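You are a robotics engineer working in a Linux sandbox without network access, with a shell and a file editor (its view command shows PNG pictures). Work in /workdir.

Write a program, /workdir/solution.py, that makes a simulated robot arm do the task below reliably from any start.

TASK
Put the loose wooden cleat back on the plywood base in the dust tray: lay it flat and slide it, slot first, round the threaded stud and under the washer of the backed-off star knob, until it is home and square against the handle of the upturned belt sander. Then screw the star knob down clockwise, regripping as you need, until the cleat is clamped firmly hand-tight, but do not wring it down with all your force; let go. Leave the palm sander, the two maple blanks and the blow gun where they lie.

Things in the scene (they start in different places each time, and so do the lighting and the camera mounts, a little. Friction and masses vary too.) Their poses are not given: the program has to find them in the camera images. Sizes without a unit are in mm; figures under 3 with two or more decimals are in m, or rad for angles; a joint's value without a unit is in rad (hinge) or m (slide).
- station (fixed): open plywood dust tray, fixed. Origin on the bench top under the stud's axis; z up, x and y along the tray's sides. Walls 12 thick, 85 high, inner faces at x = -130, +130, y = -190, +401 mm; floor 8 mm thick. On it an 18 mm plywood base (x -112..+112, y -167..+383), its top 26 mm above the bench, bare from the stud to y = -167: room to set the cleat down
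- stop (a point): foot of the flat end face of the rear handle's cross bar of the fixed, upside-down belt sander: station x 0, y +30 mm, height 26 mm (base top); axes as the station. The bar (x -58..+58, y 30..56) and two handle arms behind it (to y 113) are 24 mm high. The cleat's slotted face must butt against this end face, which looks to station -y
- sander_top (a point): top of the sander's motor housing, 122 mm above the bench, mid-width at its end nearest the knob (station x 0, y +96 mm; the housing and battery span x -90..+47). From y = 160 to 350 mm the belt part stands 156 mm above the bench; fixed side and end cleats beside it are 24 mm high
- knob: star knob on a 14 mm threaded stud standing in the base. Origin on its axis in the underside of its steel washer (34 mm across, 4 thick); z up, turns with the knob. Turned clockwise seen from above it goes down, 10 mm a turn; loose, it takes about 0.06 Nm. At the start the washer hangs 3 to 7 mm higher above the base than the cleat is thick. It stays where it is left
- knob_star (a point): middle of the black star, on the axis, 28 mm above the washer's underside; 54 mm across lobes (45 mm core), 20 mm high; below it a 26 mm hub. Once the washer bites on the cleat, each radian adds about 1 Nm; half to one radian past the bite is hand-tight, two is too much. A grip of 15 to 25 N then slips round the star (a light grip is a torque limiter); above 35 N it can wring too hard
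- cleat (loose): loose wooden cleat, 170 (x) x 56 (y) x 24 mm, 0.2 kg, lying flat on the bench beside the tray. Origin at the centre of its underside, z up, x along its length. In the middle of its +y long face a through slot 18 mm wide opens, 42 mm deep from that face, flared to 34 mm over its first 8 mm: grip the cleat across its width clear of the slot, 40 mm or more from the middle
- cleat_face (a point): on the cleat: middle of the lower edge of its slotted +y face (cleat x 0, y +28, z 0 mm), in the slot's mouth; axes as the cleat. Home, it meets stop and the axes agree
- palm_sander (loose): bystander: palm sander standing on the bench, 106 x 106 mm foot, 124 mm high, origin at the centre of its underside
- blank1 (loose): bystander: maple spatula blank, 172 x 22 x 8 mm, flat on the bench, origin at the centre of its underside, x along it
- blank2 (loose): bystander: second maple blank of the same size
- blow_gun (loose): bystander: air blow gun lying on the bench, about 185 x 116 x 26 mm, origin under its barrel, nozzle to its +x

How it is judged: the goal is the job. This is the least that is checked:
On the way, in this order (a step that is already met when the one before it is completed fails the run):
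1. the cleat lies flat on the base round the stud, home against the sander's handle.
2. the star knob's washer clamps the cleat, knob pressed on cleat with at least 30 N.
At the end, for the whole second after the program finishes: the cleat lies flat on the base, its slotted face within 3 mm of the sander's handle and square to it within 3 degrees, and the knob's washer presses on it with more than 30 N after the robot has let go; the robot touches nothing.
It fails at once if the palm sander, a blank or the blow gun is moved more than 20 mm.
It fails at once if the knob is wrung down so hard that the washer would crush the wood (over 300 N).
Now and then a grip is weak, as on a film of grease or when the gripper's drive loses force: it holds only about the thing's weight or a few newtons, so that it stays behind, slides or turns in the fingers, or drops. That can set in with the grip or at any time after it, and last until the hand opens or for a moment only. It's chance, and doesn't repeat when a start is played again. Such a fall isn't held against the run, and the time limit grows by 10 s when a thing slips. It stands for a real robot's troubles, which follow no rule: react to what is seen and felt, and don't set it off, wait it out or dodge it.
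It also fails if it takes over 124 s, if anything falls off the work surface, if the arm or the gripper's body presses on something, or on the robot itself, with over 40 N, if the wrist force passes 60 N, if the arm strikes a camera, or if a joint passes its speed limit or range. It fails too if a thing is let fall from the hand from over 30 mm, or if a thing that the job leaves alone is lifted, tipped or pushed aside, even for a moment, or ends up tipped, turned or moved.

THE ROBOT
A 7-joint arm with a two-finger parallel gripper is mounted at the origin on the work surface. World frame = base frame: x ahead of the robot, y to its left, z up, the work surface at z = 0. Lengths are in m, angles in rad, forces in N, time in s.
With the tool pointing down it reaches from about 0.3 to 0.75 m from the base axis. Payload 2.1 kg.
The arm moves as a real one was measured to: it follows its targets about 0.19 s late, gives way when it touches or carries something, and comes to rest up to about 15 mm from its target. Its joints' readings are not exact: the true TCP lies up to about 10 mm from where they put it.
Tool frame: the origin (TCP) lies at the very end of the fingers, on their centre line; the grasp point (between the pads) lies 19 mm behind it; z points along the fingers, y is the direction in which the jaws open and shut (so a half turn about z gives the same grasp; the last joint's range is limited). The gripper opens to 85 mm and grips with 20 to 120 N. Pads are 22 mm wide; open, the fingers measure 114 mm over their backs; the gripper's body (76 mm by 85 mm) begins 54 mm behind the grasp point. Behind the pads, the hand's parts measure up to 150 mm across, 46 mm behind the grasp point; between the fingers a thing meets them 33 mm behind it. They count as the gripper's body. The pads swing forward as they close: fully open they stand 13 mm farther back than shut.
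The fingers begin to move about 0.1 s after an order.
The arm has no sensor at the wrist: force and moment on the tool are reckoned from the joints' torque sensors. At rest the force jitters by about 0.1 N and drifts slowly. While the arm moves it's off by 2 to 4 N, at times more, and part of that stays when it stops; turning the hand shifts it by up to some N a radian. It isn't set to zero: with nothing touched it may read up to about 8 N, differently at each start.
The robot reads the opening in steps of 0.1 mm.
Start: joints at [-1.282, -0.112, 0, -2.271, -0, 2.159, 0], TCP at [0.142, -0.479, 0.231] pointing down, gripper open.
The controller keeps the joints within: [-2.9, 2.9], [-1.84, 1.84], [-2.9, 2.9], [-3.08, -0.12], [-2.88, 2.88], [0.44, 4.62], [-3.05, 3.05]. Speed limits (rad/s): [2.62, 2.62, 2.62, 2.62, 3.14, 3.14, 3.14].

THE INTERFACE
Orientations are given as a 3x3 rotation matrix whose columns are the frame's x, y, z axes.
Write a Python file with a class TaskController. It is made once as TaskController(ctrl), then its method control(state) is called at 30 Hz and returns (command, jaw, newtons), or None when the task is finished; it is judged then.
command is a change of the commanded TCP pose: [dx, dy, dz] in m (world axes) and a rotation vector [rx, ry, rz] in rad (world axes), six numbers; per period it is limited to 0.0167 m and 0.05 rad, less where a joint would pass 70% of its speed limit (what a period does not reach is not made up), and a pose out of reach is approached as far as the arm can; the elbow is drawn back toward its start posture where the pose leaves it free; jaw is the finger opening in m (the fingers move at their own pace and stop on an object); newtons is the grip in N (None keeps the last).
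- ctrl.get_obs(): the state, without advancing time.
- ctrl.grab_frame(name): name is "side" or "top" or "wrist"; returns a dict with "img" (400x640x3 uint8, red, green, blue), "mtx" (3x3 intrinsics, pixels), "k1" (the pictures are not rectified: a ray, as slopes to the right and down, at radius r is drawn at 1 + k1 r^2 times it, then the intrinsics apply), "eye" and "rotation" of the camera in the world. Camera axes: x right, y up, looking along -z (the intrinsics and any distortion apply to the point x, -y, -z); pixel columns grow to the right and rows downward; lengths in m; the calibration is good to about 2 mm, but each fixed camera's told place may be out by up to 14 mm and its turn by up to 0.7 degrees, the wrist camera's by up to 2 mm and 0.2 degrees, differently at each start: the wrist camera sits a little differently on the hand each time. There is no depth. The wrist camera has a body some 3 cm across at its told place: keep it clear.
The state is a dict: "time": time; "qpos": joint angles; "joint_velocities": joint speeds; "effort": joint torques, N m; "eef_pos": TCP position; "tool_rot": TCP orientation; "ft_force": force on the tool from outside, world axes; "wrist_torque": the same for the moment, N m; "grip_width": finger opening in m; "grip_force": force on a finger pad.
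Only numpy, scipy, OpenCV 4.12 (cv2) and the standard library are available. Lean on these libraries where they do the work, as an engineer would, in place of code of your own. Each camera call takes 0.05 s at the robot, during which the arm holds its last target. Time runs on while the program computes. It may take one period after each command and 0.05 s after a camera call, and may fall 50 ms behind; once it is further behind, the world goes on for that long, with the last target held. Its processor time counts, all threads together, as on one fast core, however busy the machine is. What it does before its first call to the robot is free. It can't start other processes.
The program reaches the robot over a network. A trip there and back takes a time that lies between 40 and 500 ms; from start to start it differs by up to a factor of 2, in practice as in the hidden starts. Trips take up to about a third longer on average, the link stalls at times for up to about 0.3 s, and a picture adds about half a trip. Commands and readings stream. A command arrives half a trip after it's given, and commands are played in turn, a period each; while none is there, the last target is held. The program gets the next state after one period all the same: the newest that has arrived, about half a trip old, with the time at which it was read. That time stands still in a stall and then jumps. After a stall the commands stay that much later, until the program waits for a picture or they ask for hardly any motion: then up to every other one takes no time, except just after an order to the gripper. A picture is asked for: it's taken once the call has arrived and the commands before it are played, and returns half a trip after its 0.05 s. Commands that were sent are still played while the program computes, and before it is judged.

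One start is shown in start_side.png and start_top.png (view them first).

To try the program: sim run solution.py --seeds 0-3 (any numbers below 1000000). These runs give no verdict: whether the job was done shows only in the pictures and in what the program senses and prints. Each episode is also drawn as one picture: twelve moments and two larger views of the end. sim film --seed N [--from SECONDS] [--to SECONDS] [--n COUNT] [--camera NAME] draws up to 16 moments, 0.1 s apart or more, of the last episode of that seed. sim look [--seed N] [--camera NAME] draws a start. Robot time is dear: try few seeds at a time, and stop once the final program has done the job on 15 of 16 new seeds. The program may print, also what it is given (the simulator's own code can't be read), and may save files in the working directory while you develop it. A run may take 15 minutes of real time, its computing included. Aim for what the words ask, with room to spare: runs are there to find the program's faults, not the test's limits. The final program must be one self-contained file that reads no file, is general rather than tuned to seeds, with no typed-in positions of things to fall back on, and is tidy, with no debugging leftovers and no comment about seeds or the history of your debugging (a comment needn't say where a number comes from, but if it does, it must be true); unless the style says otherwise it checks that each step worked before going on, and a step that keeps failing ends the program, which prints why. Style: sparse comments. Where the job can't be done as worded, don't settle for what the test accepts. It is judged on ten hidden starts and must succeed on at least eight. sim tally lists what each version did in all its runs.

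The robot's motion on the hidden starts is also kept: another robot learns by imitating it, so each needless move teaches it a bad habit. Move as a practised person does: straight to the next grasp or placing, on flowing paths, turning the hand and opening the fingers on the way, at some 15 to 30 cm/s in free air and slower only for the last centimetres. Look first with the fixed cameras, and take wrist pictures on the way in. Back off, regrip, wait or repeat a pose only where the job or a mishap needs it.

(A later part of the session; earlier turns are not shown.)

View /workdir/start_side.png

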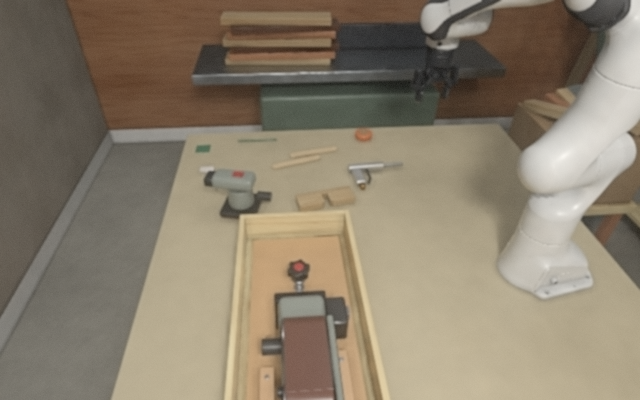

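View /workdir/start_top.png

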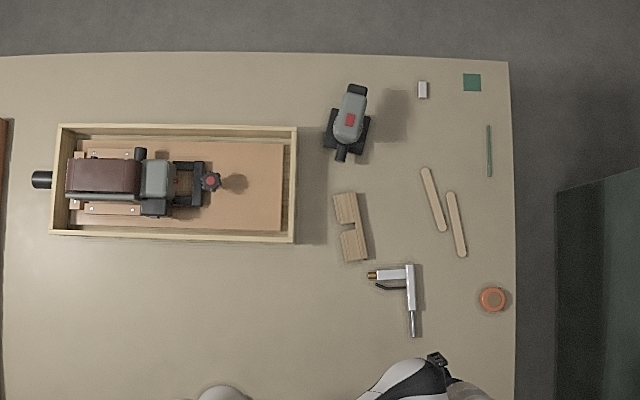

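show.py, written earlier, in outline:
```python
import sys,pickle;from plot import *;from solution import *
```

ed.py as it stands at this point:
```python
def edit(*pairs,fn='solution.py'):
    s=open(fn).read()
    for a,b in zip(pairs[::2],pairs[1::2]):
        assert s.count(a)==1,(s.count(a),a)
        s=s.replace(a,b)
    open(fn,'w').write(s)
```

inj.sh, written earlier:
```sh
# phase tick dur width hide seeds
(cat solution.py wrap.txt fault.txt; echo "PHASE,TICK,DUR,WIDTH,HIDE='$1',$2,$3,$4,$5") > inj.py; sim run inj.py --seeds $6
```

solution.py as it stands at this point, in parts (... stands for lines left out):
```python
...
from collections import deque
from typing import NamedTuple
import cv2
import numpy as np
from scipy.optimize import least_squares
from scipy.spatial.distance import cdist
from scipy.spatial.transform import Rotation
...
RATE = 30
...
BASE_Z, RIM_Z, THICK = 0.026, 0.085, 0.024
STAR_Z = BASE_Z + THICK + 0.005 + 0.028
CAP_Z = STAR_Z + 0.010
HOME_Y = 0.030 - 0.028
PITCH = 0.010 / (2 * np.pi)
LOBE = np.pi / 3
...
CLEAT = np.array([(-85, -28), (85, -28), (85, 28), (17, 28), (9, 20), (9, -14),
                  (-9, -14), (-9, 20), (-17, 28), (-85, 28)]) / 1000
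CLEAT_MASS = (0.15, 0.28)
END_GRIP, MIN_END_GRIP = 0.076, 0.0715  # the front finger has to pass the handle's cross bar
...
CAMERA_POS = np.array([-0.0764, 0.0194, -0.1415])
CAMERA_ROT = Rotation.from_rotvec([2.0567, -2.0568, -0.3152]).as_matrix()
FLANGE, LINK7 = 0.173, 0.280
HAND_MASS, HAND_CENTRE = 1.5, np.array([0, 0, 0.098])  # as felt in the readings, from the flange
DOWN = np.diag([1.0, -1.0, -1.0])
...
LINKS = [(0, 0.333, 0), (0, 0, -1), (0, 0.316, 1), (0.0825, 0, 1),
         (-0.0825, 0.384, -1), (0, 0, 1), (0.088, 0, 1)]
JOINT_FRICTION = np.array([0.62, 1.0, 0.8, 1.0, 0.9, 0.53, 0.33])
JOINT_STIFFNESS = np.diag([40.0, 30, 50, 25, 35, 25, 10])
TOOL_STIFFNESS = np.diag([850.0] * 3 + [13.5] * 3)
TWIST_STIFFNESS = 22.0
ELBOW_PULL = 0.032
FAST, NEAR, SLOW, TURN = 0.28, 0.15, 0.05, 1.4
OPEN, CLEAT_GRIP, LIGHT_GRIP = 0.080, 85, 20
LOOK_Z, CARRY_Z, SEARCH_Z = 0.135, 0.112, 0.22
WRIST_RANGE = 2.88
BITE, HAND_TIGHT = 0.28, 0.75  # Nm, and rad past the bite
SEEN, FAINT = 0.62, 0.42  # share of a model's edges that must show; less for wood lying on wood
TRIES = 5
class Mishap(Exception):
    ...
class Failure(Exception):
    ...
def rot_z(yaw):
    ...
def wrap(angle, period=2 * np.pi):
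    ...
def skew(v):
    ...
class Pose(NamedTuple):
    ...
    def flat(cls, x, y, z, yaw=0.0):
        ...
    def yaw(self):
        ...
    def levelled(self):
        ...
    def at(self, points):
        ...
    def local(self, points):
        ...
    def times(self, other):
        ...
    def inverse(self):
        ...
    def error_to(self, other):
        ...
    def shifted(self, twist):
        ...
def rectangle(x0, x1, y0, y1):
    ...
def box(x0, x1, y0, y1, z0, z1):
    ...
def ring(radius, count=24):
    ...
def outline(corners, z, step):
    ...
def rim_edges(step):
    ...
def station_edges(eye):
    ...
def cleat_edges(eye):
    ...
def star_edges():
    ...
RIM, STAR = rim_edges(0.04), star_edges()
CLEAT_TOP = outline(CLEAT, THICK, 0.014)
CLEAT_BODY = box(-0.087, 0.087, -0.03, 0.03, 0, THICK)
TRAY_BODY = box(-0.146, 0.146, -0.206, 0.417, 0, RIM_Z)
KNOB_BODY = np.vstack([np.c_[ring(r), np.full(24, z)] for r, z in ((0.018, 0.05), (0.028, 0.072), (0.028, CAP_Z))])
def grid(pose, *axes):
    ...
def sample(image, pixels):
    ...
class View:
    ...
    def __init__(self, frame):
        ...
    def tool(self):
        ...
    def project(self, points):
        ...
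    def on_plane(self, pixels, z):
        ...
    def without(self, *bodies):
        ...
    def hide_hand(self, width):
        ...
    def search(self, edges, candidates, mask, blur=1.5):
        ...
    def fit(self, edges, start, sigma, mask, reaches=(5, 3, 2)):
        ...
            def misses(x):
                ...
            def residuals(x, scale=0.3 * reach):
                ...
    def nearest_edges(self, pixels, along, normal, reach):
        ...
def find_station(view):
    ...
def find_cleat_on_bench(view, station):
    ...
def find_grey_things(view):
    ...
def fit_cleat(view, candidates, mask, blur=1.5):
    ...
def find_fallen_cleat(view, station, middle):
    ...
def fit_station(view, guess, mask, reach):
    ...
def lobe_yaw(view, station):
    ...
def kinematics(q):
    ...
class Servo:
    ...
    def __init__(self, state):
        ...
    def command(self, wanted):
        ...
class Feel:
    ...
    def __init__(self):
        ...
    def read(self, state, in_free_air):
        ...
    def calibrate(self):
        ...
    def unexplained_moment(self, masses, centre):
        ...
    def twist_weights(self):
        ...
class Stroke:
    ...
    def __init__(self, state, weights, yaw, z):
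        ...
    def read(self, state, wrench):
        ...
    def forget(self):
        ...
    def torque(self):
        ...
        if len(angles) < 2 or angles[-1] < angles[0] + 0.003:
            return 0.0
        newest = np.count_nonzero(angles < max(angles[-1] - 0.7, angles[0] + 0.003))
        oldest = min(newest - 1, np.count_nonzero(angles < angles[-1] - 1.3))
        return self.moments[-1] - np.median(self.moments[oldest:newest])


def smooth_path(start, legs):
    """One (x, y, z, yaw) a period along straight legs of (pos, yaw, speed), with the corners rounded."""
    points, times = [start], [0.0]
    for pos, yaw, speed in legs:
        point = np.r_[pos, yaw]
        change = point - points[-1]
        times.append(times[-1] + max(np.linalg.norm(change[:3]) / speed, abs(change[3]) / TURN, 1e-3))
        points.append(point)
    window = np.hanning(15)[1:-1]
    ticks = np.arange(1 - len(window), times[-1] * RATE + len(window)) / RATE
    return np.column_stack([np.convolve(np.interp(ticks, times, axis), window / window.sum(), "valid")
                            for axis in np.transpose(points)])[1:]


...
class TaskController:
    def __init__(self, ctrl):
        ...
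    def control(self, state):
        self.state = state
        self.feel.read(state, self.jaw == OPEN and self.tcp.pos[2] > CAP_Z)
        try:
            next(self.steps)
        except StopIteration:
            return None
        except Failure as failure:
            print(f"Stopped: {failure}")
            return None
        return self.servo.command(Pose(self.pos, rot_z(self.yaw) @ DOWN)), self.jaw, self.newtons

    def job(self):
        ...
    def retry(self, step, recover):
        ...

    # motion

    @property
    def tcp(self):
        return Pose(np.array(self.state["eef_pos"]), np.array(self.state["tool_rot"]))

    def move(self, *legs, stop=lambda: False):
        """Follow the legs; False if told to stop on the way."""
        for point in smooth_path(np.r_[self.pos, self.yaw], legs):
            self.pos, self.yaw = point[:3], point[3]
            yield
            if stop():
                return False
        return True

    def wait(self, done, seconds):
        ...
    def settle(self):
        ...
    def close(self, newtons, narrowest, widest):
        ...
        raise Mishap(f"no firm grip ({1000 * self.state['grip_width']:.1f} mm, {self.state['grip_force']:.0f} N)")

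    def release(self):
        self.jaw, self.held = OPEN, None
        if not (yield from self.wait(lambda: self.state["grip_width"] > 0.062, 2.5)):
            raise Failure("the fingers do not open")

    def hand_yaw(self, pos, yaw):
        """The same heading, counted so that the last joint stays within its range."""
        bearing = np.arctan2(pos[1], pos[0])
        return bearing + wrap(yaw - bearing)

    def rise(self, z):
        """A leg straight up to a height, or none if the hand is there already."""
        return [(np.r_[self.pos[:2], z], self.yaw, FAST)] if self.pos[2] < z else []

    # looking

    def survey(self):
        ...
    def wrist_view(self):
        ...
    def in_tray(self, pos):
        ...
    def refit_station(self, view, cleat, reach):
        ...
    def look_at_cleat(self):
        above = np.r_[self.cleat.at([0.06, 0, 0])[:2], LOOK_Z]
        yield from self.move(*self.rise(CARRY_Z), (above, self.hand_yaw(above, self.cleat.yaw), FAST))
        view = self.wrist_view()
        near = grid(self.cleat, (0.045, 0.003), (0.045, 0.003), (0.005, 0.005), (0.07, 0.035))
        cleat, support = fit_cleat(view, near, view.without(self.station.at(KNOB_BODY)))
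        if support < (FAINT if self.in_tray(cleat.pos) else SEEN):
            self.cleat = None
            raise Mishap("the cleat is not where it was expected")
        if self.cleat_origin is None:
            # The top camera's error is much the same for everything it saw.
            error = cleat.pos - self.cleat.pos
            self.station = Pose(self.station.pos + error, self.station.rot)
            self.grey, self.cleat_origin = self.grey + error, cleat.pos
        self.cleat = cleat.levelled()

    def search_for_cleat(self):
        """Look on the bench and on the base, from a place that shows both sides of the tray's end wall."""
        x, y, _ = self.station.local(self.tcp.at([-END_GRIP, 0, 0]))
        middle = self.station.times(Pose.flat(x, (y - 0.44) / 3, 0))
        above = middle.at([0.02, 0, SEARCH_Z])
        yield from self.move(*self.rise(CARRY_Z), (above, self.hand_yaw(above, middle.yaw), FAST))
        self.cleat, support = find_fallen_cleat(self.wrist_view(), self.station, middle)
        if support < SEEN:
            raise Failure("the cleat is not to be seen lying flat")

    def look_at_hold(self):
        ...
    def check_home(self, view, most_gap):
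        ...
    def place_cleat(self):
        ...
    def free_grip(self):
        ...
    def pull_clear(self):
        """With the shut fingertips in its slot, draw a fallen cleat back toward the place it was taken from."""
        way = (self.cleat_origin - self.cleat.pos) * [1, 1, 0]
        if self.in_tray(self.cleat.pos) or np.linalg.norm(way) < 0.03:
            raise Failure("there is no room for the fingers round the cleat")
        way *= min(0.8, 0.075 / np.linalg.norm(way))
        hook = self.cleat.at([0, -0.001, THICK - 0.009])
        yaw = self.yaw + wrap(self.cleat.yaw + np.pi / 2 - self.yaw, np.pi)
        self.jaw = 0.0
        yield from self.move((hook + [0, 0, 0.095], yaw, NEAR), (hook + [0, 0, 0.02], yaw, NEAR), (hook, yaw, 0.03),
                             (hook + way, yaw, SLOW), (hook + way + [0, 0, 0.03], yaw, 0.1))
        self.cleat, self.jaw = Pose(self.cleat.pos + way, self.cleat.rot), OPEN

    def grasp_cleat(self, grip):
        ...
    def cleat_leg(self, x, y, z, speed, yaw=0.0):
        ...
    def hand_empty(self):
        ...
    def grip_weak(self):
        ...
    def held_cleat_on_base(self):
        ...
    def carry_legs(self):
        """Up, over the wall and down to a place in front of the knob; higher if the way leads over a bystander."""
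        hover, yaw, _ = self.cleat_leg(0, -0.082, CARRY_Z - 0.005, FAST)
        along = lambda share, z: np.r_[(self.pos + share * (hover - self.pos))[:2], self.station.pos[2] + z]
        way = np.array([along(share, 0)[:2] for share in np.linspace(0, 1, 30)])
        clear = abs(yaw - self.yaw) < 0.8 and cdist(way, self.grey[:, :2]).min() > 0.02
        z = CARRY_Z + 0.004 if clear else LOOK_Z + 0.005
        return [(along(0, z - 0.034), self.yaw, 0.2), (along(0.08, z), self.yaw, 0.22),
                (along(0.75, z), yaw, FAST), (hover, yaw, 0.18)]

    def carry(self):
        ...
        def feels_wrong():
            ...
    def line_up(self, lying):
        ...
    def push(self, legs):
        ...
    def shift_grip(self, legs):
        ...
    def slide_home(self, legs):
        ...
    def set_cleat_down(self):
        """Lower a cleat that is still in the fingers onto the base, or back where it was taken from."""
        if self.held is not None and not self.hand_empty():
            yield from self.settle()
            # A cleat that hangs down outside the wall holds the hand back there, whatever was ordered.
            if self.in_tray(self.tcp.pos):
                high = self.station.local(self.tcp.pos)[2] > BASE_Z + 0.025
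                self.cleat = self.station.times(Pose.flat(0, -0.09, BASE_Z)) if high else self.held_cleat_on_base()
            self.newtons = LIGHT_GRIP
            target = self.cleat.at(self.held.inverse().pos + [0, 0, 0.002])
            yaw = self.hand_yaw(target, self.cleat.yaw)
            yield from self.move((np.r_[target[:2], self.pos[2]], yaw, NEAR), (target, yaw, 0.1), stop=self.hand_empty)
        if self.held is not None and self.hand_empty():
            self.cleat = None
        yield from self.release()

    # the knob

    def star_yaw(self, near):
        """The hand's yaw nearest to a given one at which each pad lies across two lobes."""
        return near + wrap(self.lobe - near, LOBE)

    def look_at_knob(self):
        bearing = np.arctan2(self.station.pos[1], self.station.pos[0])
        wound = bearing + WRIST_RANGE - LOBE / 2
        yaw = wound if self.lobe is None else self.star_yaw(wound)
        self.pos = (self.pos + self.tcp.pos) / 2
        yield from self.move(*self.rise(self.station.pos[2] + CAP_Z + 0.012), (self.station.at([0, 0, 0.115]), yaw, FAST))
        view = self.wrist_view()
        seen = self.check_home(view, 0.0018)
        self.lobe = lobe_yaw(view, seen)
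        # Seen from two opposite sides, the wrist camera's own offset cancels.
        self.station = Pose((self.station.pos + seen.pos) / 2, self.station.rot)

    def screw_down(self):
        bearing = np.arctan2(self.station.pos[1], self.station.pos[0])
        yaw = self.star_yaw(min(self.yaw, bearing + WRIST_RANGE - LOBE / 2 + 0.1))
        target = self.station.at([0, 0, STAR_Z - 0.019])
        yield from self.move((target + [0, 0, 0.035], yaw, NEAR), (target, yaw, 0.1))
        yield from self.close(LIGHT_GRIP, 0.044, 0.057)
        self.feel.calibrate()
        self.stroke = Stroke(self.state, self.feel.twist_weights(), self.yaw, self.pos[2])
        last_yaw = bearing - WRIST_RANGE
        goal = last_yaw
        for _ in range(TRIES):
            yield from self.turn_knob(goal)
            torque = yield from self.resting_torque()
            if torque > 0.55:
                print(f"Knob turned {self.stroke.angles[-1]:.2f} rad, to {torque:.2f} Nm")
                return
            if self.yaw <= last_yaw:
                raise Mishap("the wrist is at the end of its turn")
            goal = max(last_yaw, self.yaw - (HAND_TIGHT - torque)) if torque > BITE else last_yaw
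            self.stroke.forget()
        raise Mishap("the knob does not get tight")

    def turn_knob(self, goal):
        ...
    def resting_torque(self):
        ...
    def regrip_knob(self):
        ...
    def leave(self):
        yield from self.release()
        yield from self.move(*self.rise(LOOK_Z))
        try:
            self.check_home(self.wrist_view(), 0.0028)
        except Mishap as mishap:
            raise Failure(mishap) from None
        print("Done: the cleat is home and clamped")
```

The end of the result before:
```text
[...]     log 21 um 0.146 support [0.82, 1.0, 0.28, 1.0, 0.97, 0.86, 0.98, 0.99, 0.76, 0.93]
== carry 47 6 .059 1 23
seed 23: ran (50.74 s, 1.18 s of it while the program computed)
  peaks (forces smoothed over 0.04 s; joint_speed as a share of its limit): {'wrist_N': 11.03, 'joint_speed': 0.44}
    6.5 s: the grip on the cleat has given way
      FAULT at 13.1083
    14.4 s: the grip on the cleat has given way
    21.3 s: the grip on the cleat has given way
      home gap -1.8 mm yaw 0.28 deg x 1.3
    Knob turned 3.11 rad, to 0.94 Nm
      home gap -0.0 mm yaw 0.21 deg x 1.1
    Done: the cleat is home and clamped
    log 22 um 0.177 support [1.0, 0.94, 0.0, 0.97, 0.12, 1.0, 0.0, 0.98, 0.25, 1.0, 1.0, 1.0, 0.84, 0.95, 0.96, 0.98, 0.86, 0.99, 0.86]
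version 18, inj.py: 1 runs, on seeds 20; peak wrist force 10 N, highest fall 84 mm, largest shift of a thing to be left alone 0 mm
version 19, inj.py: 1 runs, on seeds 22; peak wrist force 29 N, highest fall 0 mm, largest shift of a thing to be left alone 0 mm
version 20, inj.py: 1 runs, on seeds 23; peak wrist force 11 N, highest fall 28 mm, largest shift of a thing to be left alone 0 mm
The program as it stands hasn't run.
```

```bash
cd /workdir; cat > gf.py <<'E'
from show import *
for k in sys.argv[1:]:
    L,F,fits,S=load(k);p=None;print('--',k)
    for l in L:
        if l['jaw']<.07 and 'place_cleat' in l['names']+['place_cleat'] and 'screw_down' not in l['names'] and (p is None or abs(l['grip_force']-p)>4): print(round(l['time'],2),round(l['grip_width'],4),round(l['grip_force'],1),S.local(l['eef_pos']),l['names'][2:]);p=l['grip_force']
E
python3 gf.py 20 22; python3 -c "
from show import *
L,F,fits,S=load(21)
for l in L:
    if 5.7<l['time']<7.5: print(round(l['time'],2),round(l['um'],3),S.local(l['eef_pos'])[1:],end=' | ')"; python3 show.py 22
```

View /workdir/pics/w.png

```text
-- 20
4.23 0.08 0.0 [ 0.003 -0.421  0.017] ['place_cleat', 'grasp_cleat', 'close', 'wait']
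4.78 0.0555 32.7 [ 0.006 -0.42   0.003] ['place_cleat', 'grasp_cleat', 'close', 'wait']
4.82 0.0542 91.8 [ 0.007 -0.421  0.005] ['place_cleat', 'carry', 'move']
5.05 0.0546 71.3 [ 0.007 -0.421  0.004] ['place_cleat', 'carry', 'move']
5.08 0.0556 19.2 [ 0.007 -0.421  0.004] ['place_cleat', 'carry', 'look_at_hold']
5.5 0.0559 5.0 [ 0.009 -0.422  0.008] ['set_cleat_down', 'settle', 'wait']
6.11 0.0552 22.1 [ 0.011 -0.423  0.016] ['set_cleat_down', 'move']
9.44 0.08 0.0 [ 0.006 -0.423  0.015] ['place_cleat', 'grasp_cleat', 'close', 'wait']
9.97 0.0544 82.7 [ 0.008 -0.425  0.003] ['place_cleat', 'carry', 'move']
10.0 0.0542 91.9 [ 0.009 -0.426  0.005] ['place_cleat', 'carry', 'move']
11.35 0.0567 0.0 [ 0.029 -0.365  0.116] ['place_cleat', 'carry', 'look_at_hold']
16.97 0.0544 80.4 [ 0.046 -0.324  0.004] ['place_cleat', 'carry', 'move']
17.0 0.0541 91.4 [ 0.047 -0.325  0.006] ['place_cleat', 'carry', 'move']
-- 22
4.3 0.08 0.0 [ 0.063 -0.39   0.018] ['place_cleat', 'grasp_cleat', 'close', 'wait']
4.91 0.0555 29.8 [ 0.065 -0.39   0.002] ['place_cleat', 'grasp_cleat', 'close', 'wait']
4.94 0.0542 91.2 [ 0.067 -0.391  0.004] ['place_cleat', 'carry', 'move']
5.86 0.0549 47.5 [ 0.07  -0.392  0.033] ['place_cleat', 'carry', 'move']
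5.89 0.0556 14.7 [ 0.07  -0.392  0.04 ] ['place_cleat', 'carry', 'look_at_hold']
11.97 0.08 0.0 [ 0.081 -0.383  0.026] ['place_cleat', 'grasp_cleat', 'close', 'wait']
12.56 0.0544 81.4 [ 0.084 -0.384  0.003] ['place_cleat', 'carry', 'move']
12.59 0.0542 91.1 [ 0.085 -0.384  0.005] ['place_cleat', 'carry', 'move']
13.67 0.0548 63.0 [ 0.088 -0.385  0.042] ['place_cleat', 'carry', 'move']
13.7 0.0582 0.0 [ 0.088 -0.385  0.049] ['place_cleat', 'carry', 'look_at_hold']
20.5 0.0542 92.0 [ 0.09  -0.382  0.004] ['place_cleat', 'carry', 'move']
20.76 0.0555 25.6 [ 0.091 -0.382  0.004] ['place_cleat', 'carry', 'move']
20.79 0.0556 19.0 [ 0.091 -0.382  0.004] ['place_cleat', 'carry', 'look_at_hold']
21.51 0.054 95.1 [ 0.094 -0.382  0.014] ['set_cleat_down', 'settle', 'wait']
25.52 0.08 0.0 [ 0.075 -0.38   0.021] ['place_cleat', 'grasp_cleat', 'close', 'wait']
26.09 0.0555 30.4 [ 0.078 -0.381  0.001] ['place_cleat', 'grasp_cleat', 'close', 'wait']
26.12 0.0544 92.4 [ 0.079 -0.381  0.003] ['place_cleat', 'carry', 'move']
31.84 0.08 0.0 [ 0.063 -0.063  0.028] ['place_cleat', 'shift_grip', 'grasp_cleat', 'close', 'wait']
32.49 0.0542 92.1 [ 0.077 -0.063  0.027] ['place_cleat', 'shift_grip', 'look_at_hold']
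5.73 0 [-0.303  0.003] | 5.77 0 [-0.303  0.003] | 5.81 0 [-0.303  0.003] | 5.84 0 [-0.303  0.003] | 5.88 0 [-0.303  0.003] | 5.9 0 [-0.303  0.002] | 5.9 0 [-0.303  0.002] | 5.93 0 [-0.303  0.002] | 5.97 0 [-0.303  0.002] | 6.04 0 [-0.303  0.002] | 6.06 0 [-0.303  0.002] | 6.06 0 [-0.303  0.002] | 6.06 0 [-0.303  0.002] | 6.06 0 [-0.303  0.002] | 6.06 0 [-0.303  0.002] | 6.2 0 [-0.303  0.009] | 6.21 0 [-0.303  0.01 ] | 6.24 0 [-0.303  0.014] | 6.28 0 [-0.304  0.018] | 6.38 0.087 [-0.304  0.039] | 6.41 0.109 [-0.304  0.044] | 6.43 0.131 [-0.304  0.05 ] | 6.47 0.146 [-0.303  0.058] | 6.5 0.119 [-0.303  0.065] | 7.41 0 [-0.217  0.121] | 7.42 0 [-0.217  0.121] | 7.43 0 [-0.217  0.121] | 7.47 0 [-0.217  0.121] | lever [ 0.013 -0.173 -0.025]
0.0 place_cleat/look_at_cleat/move; 2.4 place_cleat/grasp_cleat/move; 4.3 place_cleat/grasp_cleat/close/wait; 4.9 place_cleat/carry/move; 5.9 place_cleat/carry/look_at_hold; 6.5 set_cleat_down/release/wait; 7.0 place_cleat/search_for_cleat/move; 8.0 place_cleat/look_at_cleat/move; 10.1 place_cleat/grasp_cleat/move; 12.0 place_cleat/grasp_cleat/close/wait; 12.6 place_cleat/carry/move; 13.7 place_cleat/carry/look_at_hold; 14.4 set_cleat_down/release/wait; 15.0 place_cleat/search_for_cleat/move; 15.8 place_cleat/look_at_cleat/move; 17.9 place_cleat/grasp_cleat/move; 19.9 place_cleat/grasp_cleat/close/wait; 20.5 place_cleat/carry/move; 20.8 place_cleat/carry/look_at_hold; 21.3 set_cleat_down/settle/wait; 21.6 set_cleat_down/move; 22.1 set_cleat_down/release/wait; 22.7 place_cleat/look_at_cleat/move; 23.6 place_cleat/grasp_cleat/move; 25.5 place_cleat/grasp_cleat/close/wait; 26.1 place_cleat/carry/move; 28.3 place_cleat/carry/look_at_hold; 28.9 place_cleat/shift_grip/push/move; 30.4 place_cleat/shift_grip/push/settle/wait; 30.6 place_cleat/shift_grip/release/wait; 31.2 place_cleat/shift_grip/grasp_cleat/move; 31.8 place_cleat/shift_grip/grasp_cleat/close/wait; 32.5 place_cleat/shift_grip/look_at_hold; 33.0 place_cleat/slide_home/push/move; 35.1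 place_cleat/slide_home/push/settle/wait; 35.4 place_cleat/slide_home/release/wait; 36.0 place_cleat/look_at_knob/move; 38.7 screw_down/move; 40.2 screw_down/close/wait; 41.1 screw_down/turn_knob; 44.4 screw_down/resting_torque; 45.2 screw_down/turn_knob; 46.2 screw_down/resting_torque; 47.1 release/wait; 47.9 move; 48.5 ;
```

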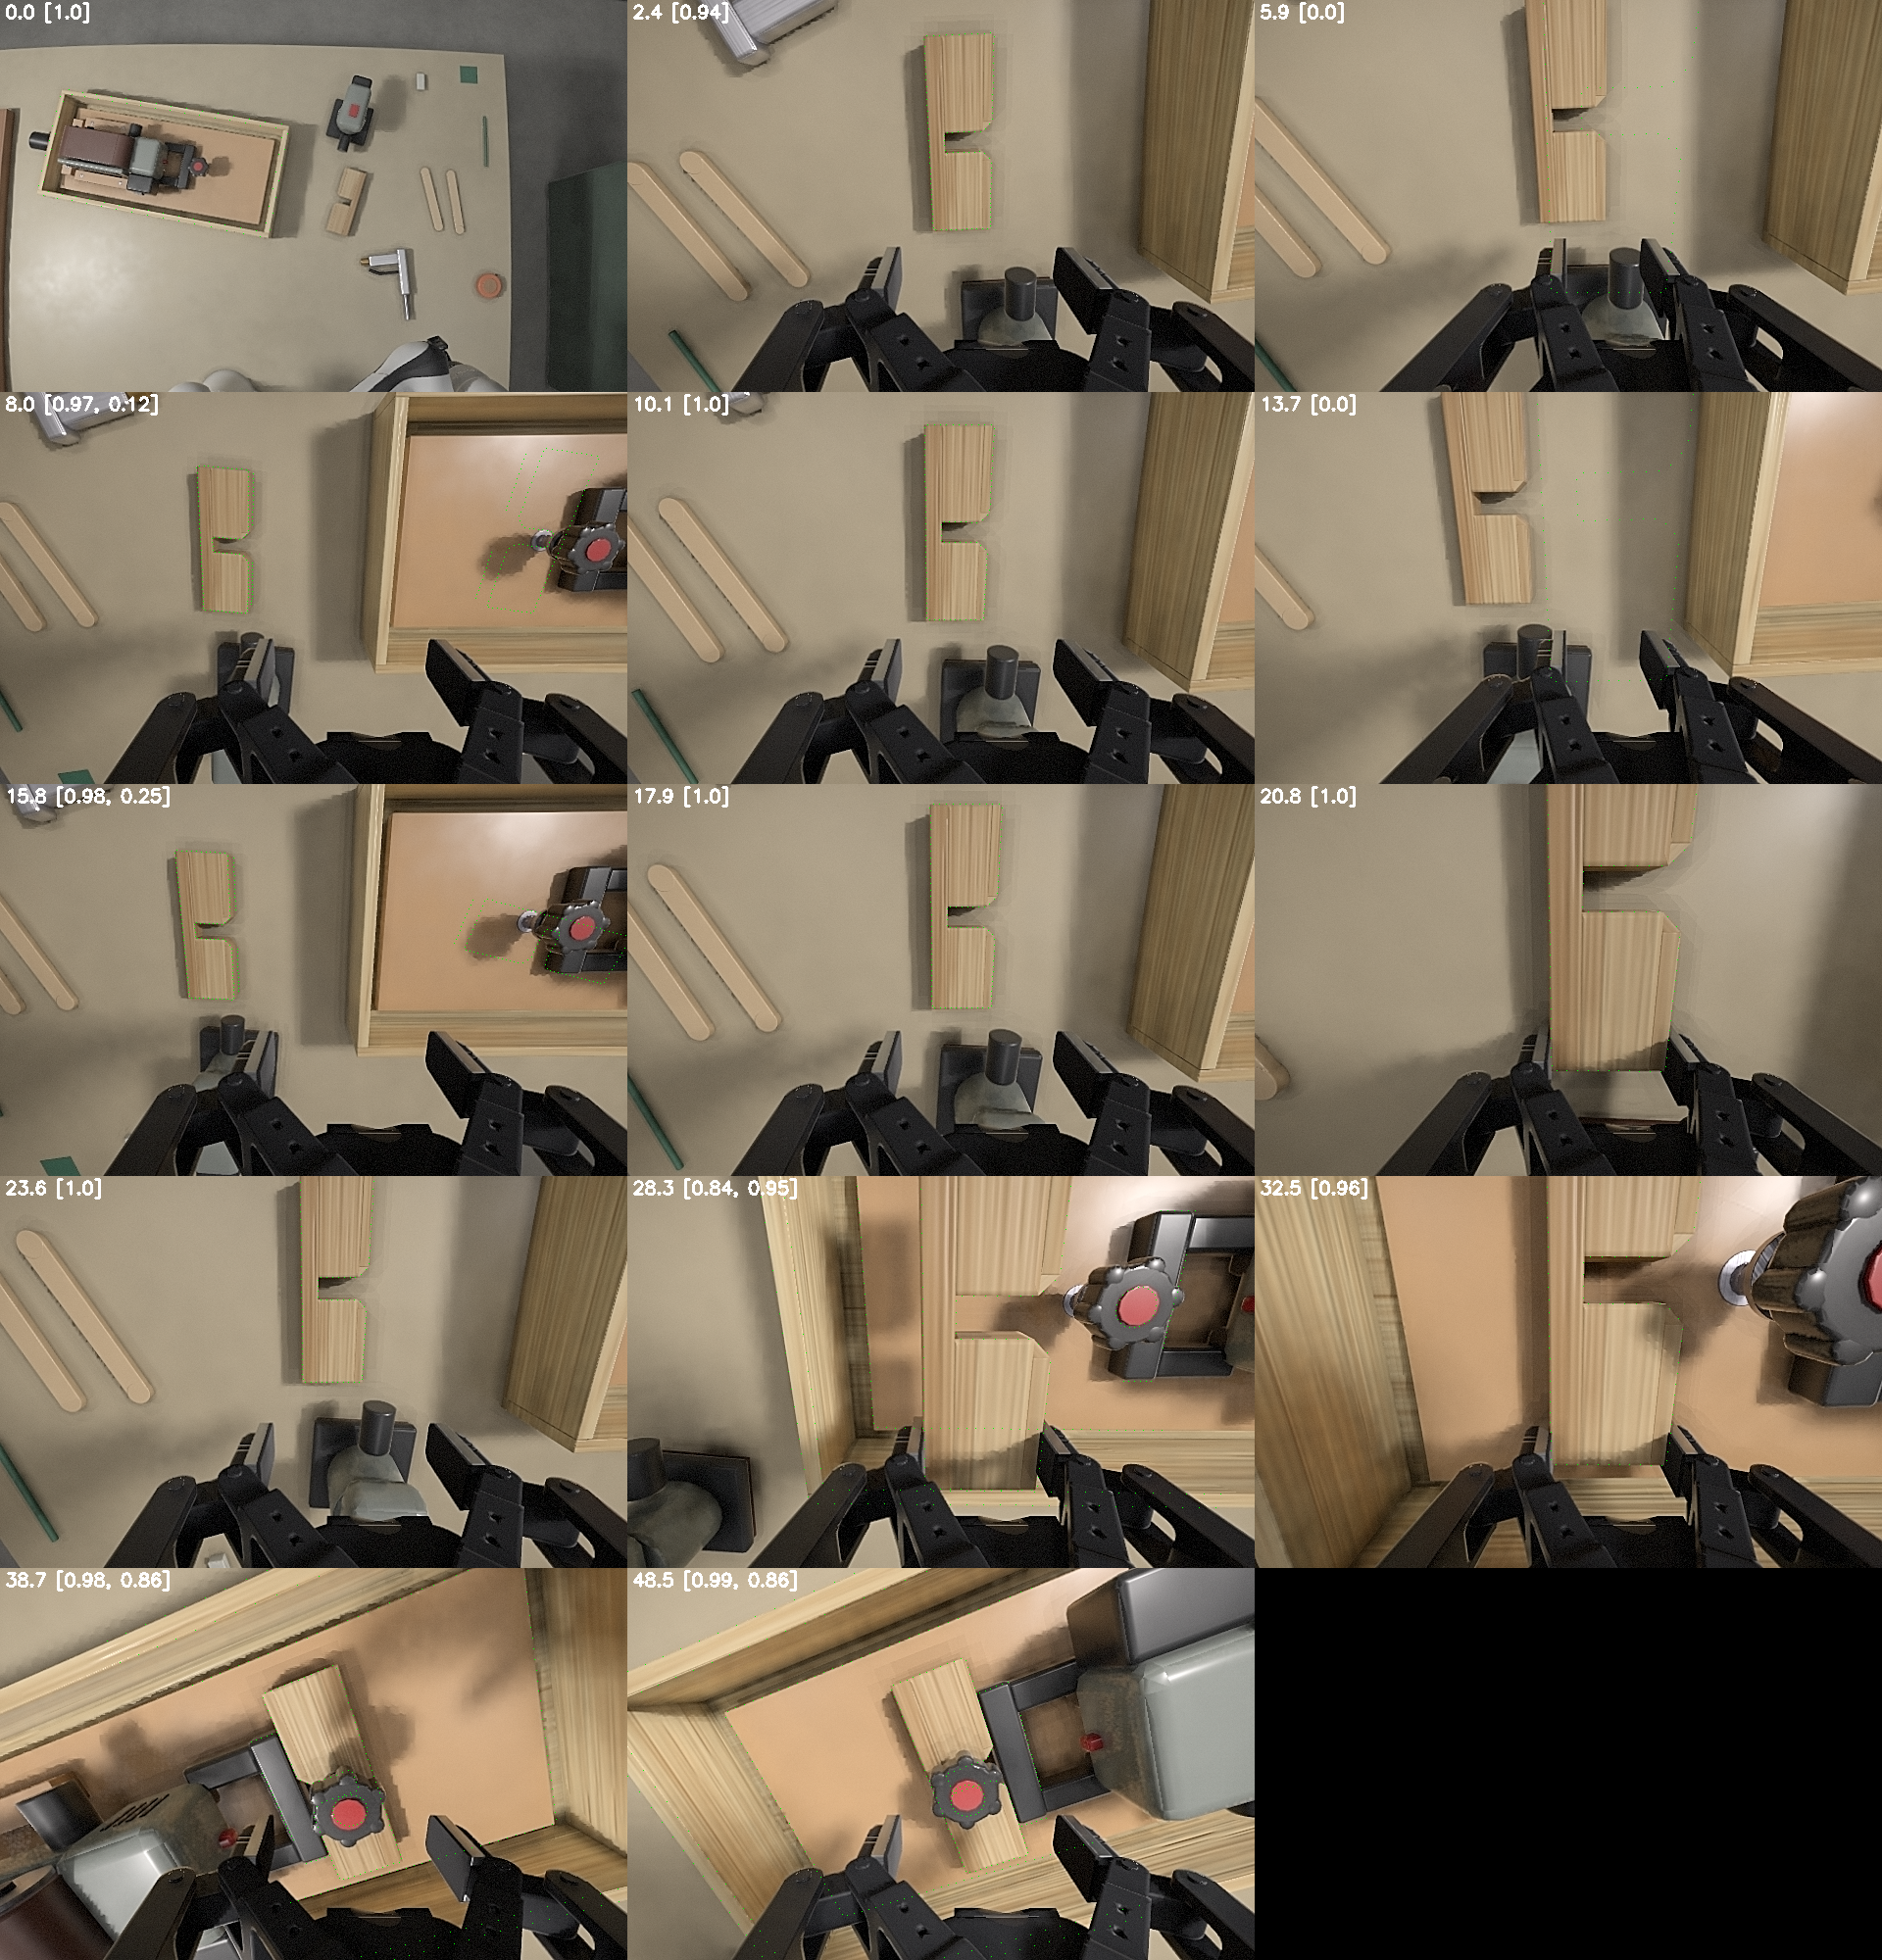

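```bash
cd /workdir; python3 - <<'E'
from ed import edit
edit('''        if self.held is not None and self.hand_empty():
            self.cleat = None
''','''        if self.held is not None and self.hand_empty():
            if np.linalg.norm((self.tcp.times(self.held).pos - self.cleat.pos)[:2]) > 0.06:
                self.cleat = None
''',
'''        near = grid(self.cleat, (0.045, 0.003), (0.045, 0.003), (0.005, 0.005), (0.07, 0.035))
''','''        first = self.cleat_origin is None
        near = grid(self.cleat, (0.045, 0.003), (0.045, 0.003), (0.005, 0.005), (0.07 if first else 0.21, 0.035))
''','        if self.cleat_origin is None:','        if first:',
'self.yaw, 0.2), (along(0.08, z), self.yaw, 0.22)','self.yaw, NEAR), (along(0.08, z), self.yaw, 0.2)','TRIES = 5','TRIES = 6')
edit('if s.n==TICK and','if s.n>0 and (s.n==TICK or TICK<0 and s.station.local(s.pos)[1]>TICK/1000) and',fn='fault.txt')
E
r(){ echo "== $*"; bash inj.sh $* | grep -v -e drawn -e '^1 run' -e printed; };  r carry -255 6 .059 1 20; r carry -215 6 .059 1 24;  sim tally | tail -3
```

```text
== carry -255 6 .059 1 20
seed 20: ran (40.48 s, 0.6 s of it while the program computed)
  peaks (forces smoothed over 0.04 s; joint_speed as a share of its limit): {'wrist_N': 10.73, 'joint_speed': 0.45}
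      FAULT at 6.125
    6.9 s: the grip on the cleat has given way
    14.8 s: the cleat had to be pulled clear
      home gap -0.2 mm yaw 0.12 deg x 2.1
    Knob turned 3.21 rad, to 0.94 Nm
      home gap -0.3 mm yaw 0.43 deg x 0.8
    Done: the cleat is home and clamped
    log 23 um 0.053 support [0.9, 0.97, 0.17, 1.0, 0.18, 0.99, 1.0, 1.0, 0.96, 0.97, 0.86, 0.98, 0.82]
== carry -215 6 .059 1 24
seed 24: ran (35.57 s, 0.67 s of it while the program computed)
  peaks (forces smoothed over 0.04 s; joint_speed as a share of its limit): {'wrist_N': 22.52, 'joint_speed': 0.69}
      FAULT at 6.4667
    7.2 s: the grip on the cleat has given way
    16.8 s: the cleat had to be pulled clear
    21.9 s: no firm grip (45.3 mm, 9 N)
    26.0 s: no firm grip (50.4 mm, 7 N)
    29.8 s: no firm grip (47.9 mm, 6 N)
    33.5 s: no firm grip (49.1 mm, 6 N)
    Stopped: place_cleat failed 6 times
    log 24 um 0.021 support [1.0, 1.0, 0.28, 1.0, 0.08, 0.99, 0.96, 0.93, 0.91, 0.91]
version 21, inj.py: 1 runs, on seeds 20; peak wrist force 11 N, highest fall 76 mm, largest shift of a thing to be left alone 0 mm
version 22, inj.py: 1 runs, on seeds 24; peak wrist force 22 N, highest fall 24 mm, largest shift of a thing to be left alone 0 mm
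The program as it stands hasn't run.
```

```bash
cd /workdir; python3 show.py 24
```

View /workdir/pics/w.png

View /workdir/pics/p.png

```text
lever [-0.145 -0.014  0.036]
0.0 place_cleat/look_at_cleat/move; 2.5 place_cleat/grasp_cleat/move; 4.3 place_cleat/grasp_cleat/close/wait; 4.9 place_cleat/carry/move; 6.8 place_cleat/carry/look_at_hold; 7.2 set_cleat_down/release/wait; 7.7 place_cleat/search_for_cleat/move; 8.6 place_cleat/look_at_cleat/move; 11.9 place_cleat/pull_clear/move; 16.8 set_cleat_down/release/wait; 17.6 place_cleat/look_at_cleat/move; 19.4 place_cleat/grasp_cleat/move; 21.1 place_cleat/grasp_cleat/close/wait; 21.9 set_cleat_down/release/wait; 22.5 place_cleat/look_at_cleat/move; 23.4 place_cleat/grasp_cleat/move; 25.4 place_cleat/grasp_cleat/close/wait; 26.0 set_cleat_down/release/wait; 26.4 place_cleat/look_at_cleat/move; 27.4 place_cleat/grasp_cleat/move; 29.1 place_cleat/grasp_cleat/close/wait; 29.8 set_cleat_down/release/wait; 30.3 place_cleat/look_at_cleat/move; 31.2 place_cleat/grasp_cleat/move; 33.0 place_cleat/grasp_cleat/close/wait; 33.5 set_cleat_down/release/wait; 34.0 ;
```

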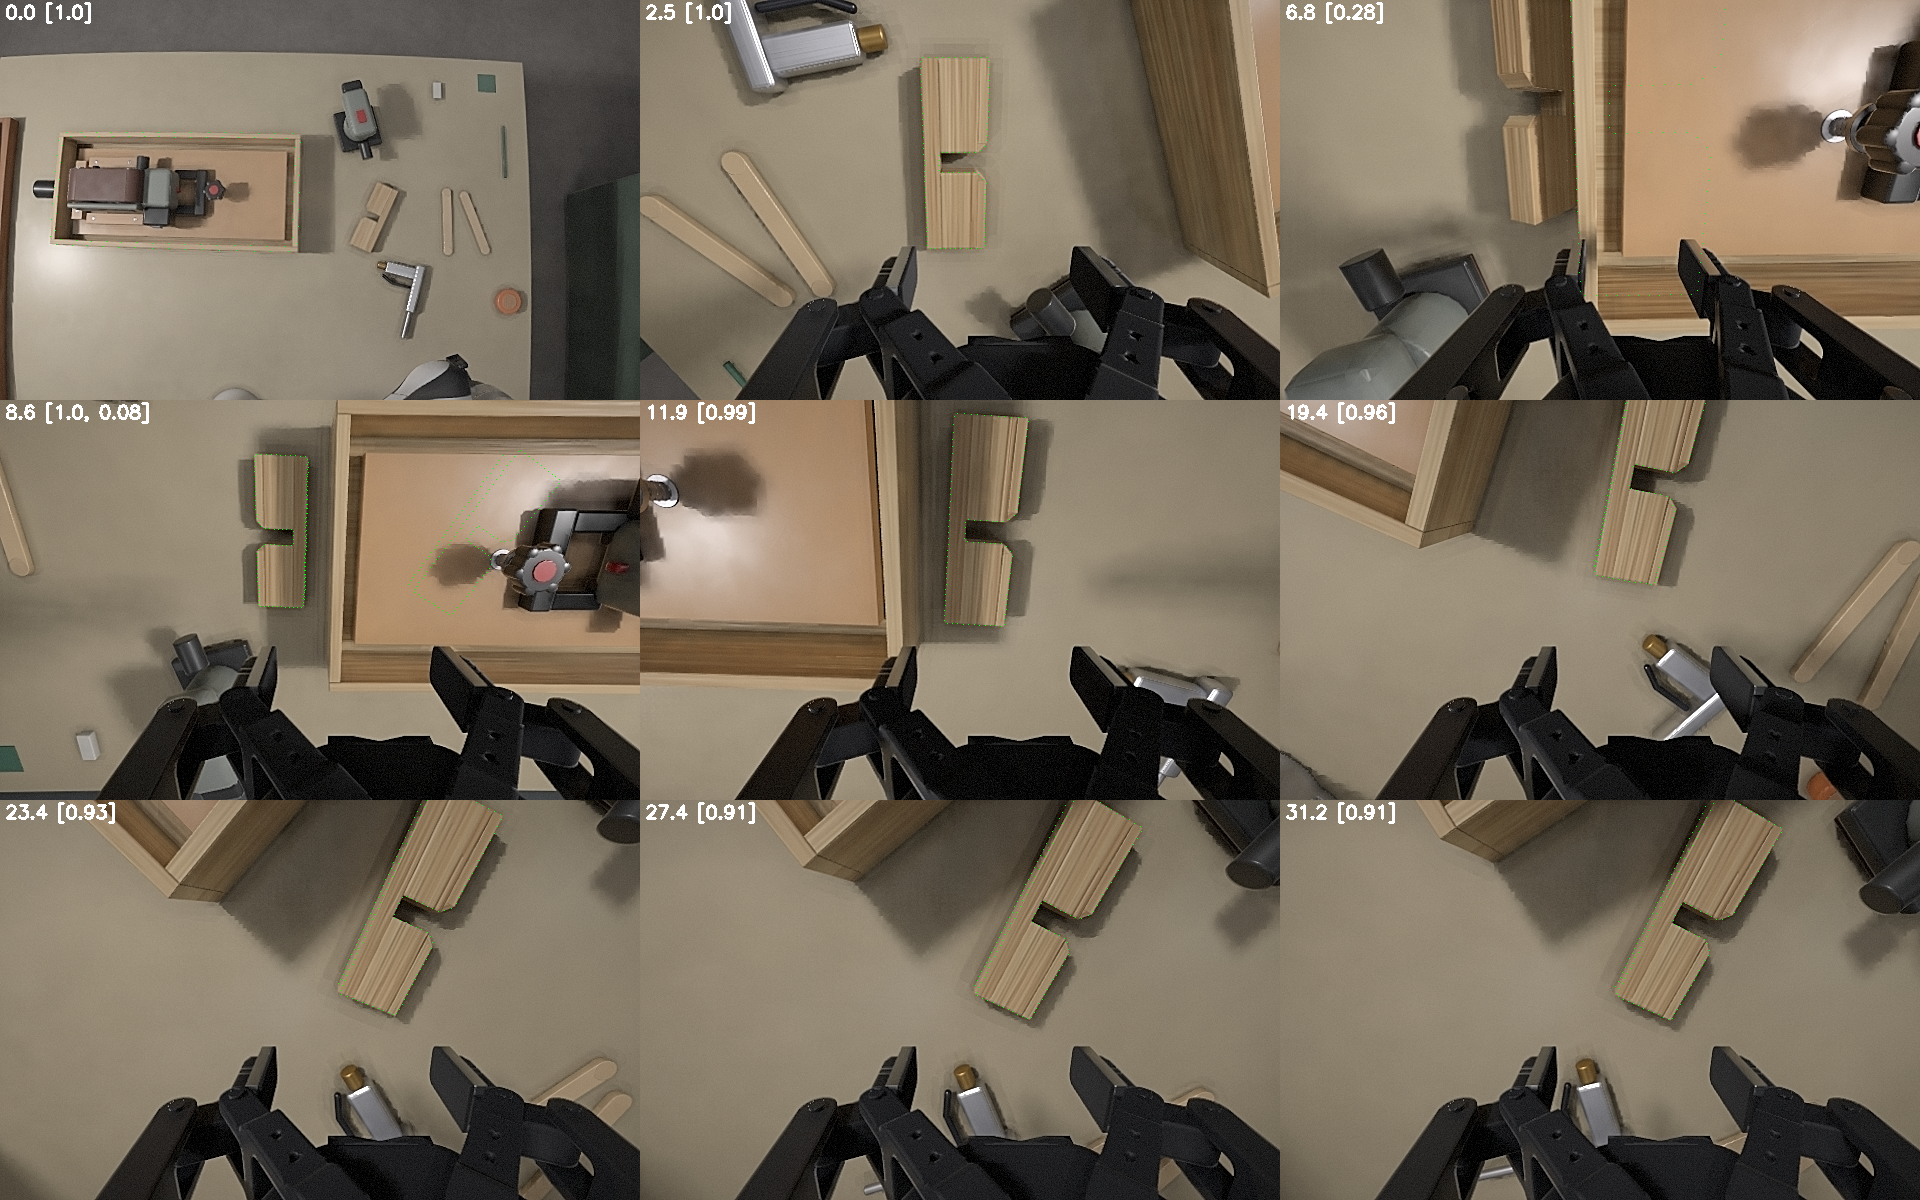

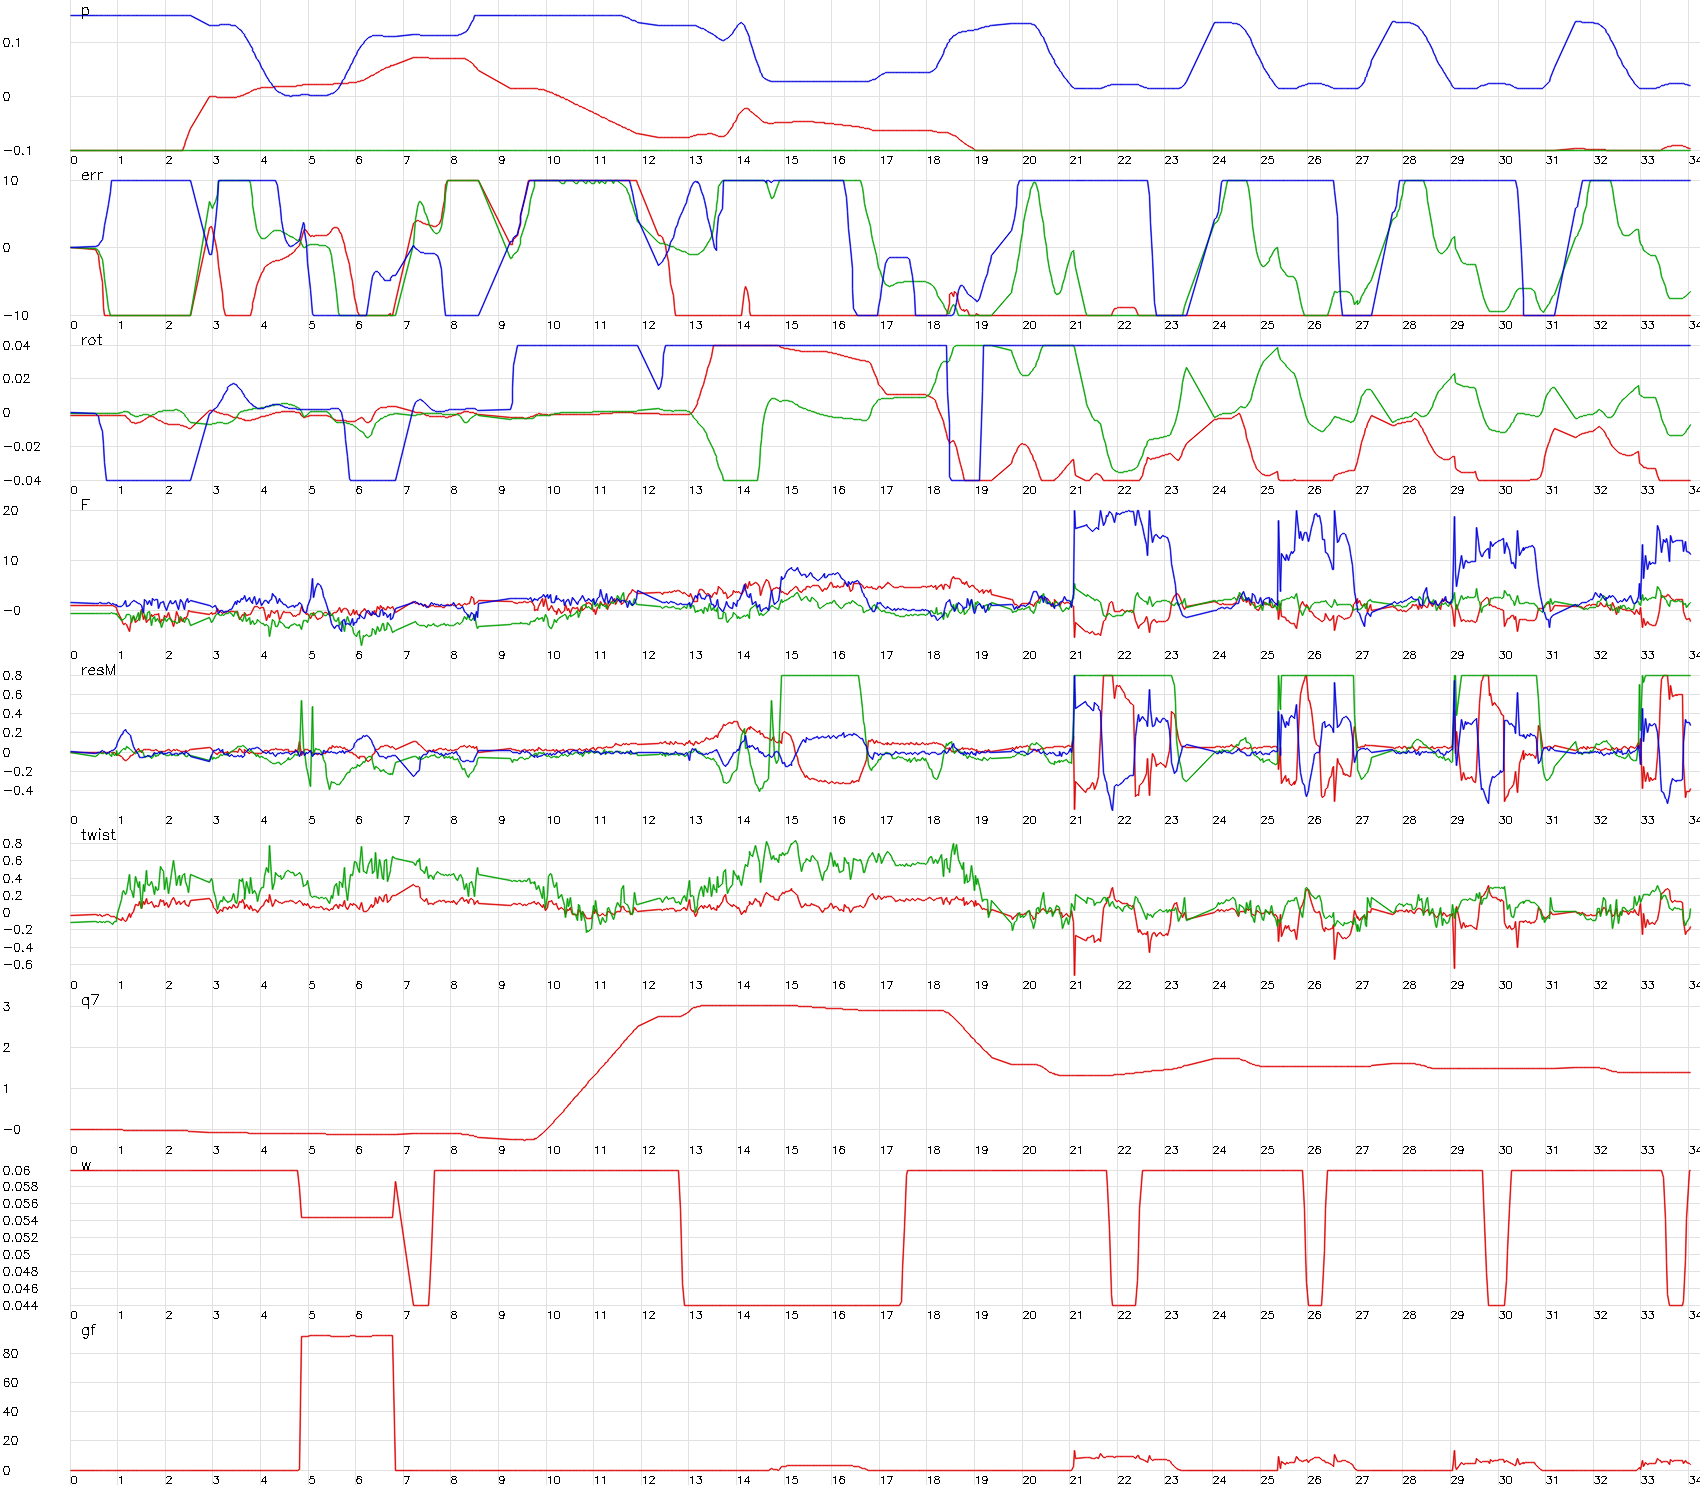

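```bash
cd /workdir; python3 - <<'E'
from ed import edit
edit('''    def hand_yaw(self, pos, yaw):
        """The same heading, counted so that the last joint stays within its range."""
        bearing = np.arctan2(pos[1], pos[0])
        return bearing + wrap(yaw - bearing)

''','',
'def smooth_path(','''def bearing(pos):
    return np.arctan2(pos[1], pos[0])


def hand_yaw(pos, yaw, period=2 * np.pi):
    """The nearest to a heading that the last joint's range allows at a place."""
    return bearing(pos) + np.clip(wrap(yaw - bearing(pos), period), -WRIST_RANGE, WRIST_RANGE)


def smooth_path(''',
'self.yaw + wrap(self.cleat.yaw + np.pi / 2 - self.yaw, np.pi)','hand_yaw(hook, self.cleat.yaw + np.pi / 2, np.pi)',
'''        bearing = np.arctan2(self.station.pos[1], self.station.pos[0])
        wound = bearing + WRIST_RANGE - LOBE / 2
        yaw = wound if self.lobe is None else self.star_yaw(wound)
''','''        yaw = self.wound_up() if self.lobe is None else self.star_yaw(self.wound_up())
''',
'''        bearing = np.arctan2(self.station.pos[1], self.station.pos[0])
        yaw = self.star_yaw(min(self.yaw, bearing + WRIST_RANGE - LOBE / 2 + 0.1))
''','''        yaw = self.star_yaw(self.yaw)
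        if yaw > bearing(self.station.pos) + WRIST_RANGE + 0.1:
            yaw -= LOBE
''',
'last_yaw = bearing - WRIST_RANGE','last_yaw = bearing(self.station.pos) - WRIST_RANGE',
'''    def star_yaw(''','''    def wound_up(self):
        """A yaw from which one clockwise stroke can close the widest gap under the washer."""
        return bearing(self.station.pos) + WRIST_RANGE - LOBE / 2

    def star_yaw(''',
'''        self.pos = (self.pos + self.tcp.pos) / 2
''','''        self.pos = (self.pos + self.tcp.pos) / 2  # ease off the push on the handle
''',
'''        return self.servo.command(Pose(self.pos, rot_z(self.yaw) @ DOWN)), self.jaw''','''        return self.servo.command(self.wanted), self.jaw''',
'''    def move(self''','''    @property
    def wanted(self):
        return Pose(self.pos, rot_z(self.yaw) @ DOWN)

    def make_up_shortfall(self):
        """What the arm's limits cut from a command is lost, so it is ordered again."""
        yield from self.settle()
        self.servo.sent = self.servo.sent.shifted(self.wanted.error_to(self.tcp))
        yield from self.wait(lambda: False, 1.0)

    def move(self''',
'''        first = self.cleat_origin is None
''','''        astray = self.wanted.error_to(view.tool)
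        if np.linalg.norm(astray[:3]) > 0.03 or np.linalg.norm(astray[3:]) > 0.25:
            yield from self.make_up_shortfall()
        first = self.cleat_origin is None
''',
'''        print("Done: the cleat is home and clamped")''','''        print("Done: the cleat is home and clamped")''')
s=open('solution.py').read().replace('self.hand_yaw','hand_yaw');open('solution.py','w').write(s)
E
python3 -c "
from show import *
for k in (0,1,2,4,5,7,15,17,21,22,23):
    L,F,fits,S=load(k);print(k,[(lambda e:(round(np.linalg.norm(e[:3]),3).item(),round(np.linalg.norm(e[3:]),2).item()))(Pose(L[i-1]['p'],rot_z(L[i-1]['yaw'])@DOWN).error_to(View(fr).tool)) for n,i,fr in F[1:] if 'look_at_cleat' in L[i-1]['names']])"
r(){ echo "== $*"; bash inj.sh $* | grep -v -e drawn -e '^1 run' -e printed; };  r carry -215 6 .059 1 24;  sim tally | tail -2
```

```text
0 [(0.012, 0.04)]
1 [(0.009, 0.03)]
2 [(0.01, 0.02)]
4 [(0.009, 0.02)]
5 [(0.01, 0.01)]
7 [(0.013, 0.03)]
15 [(0.01, 0.03), (0.012, 0.02)]
17 [(0.006, 0.01), (0.011, 0.0)]
21 [(0.009, 0.04), (0.012, 0.01)]
22 [(0.011, 0.02), (0.013, 0.01), (0.005, 0.0), (0.013, 0.02)]
23 [(0.007, 0.02), (0.01, 0.01), (0.002, 0.06)]
== carry -215 6 .059 1 24
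seed 24: ran (42.49 s, 0.32 s of it while the program computed)
  peaks (forces smoothed over 0.04 s; joint_speed as a share of its limit): {'wrist_N': 14.14, 'joint_speed': 0.45}
      FAULT at 6.2083
    7.0 s: the grip on the cleat has given way
    16.6 s: the cleat had to be pulled clear
      home gap -0.4 mm yaw 0.33 deg x 1.5
    Knob turned 3.25 rad, to 1.21 Nm
      home gap 0.4 mm yaw 0.47 deg x 0.9
    Done: the cleat is home and clamped
    log 25 um 0.082 support [1.0, 1.0, 0.36, 1.0, 0.08, 0.97, 1.0, 0.92, 1.0, 0.84, 0.97, 0.95, 0.98, 0.95]
version 23, inj.py: 1 runs, on seeds 24; peak wrist force 14 N, highest fall 20 mm, largest shift of a thing to be left alone 0 mm
The program as it stands hasn't run.
```

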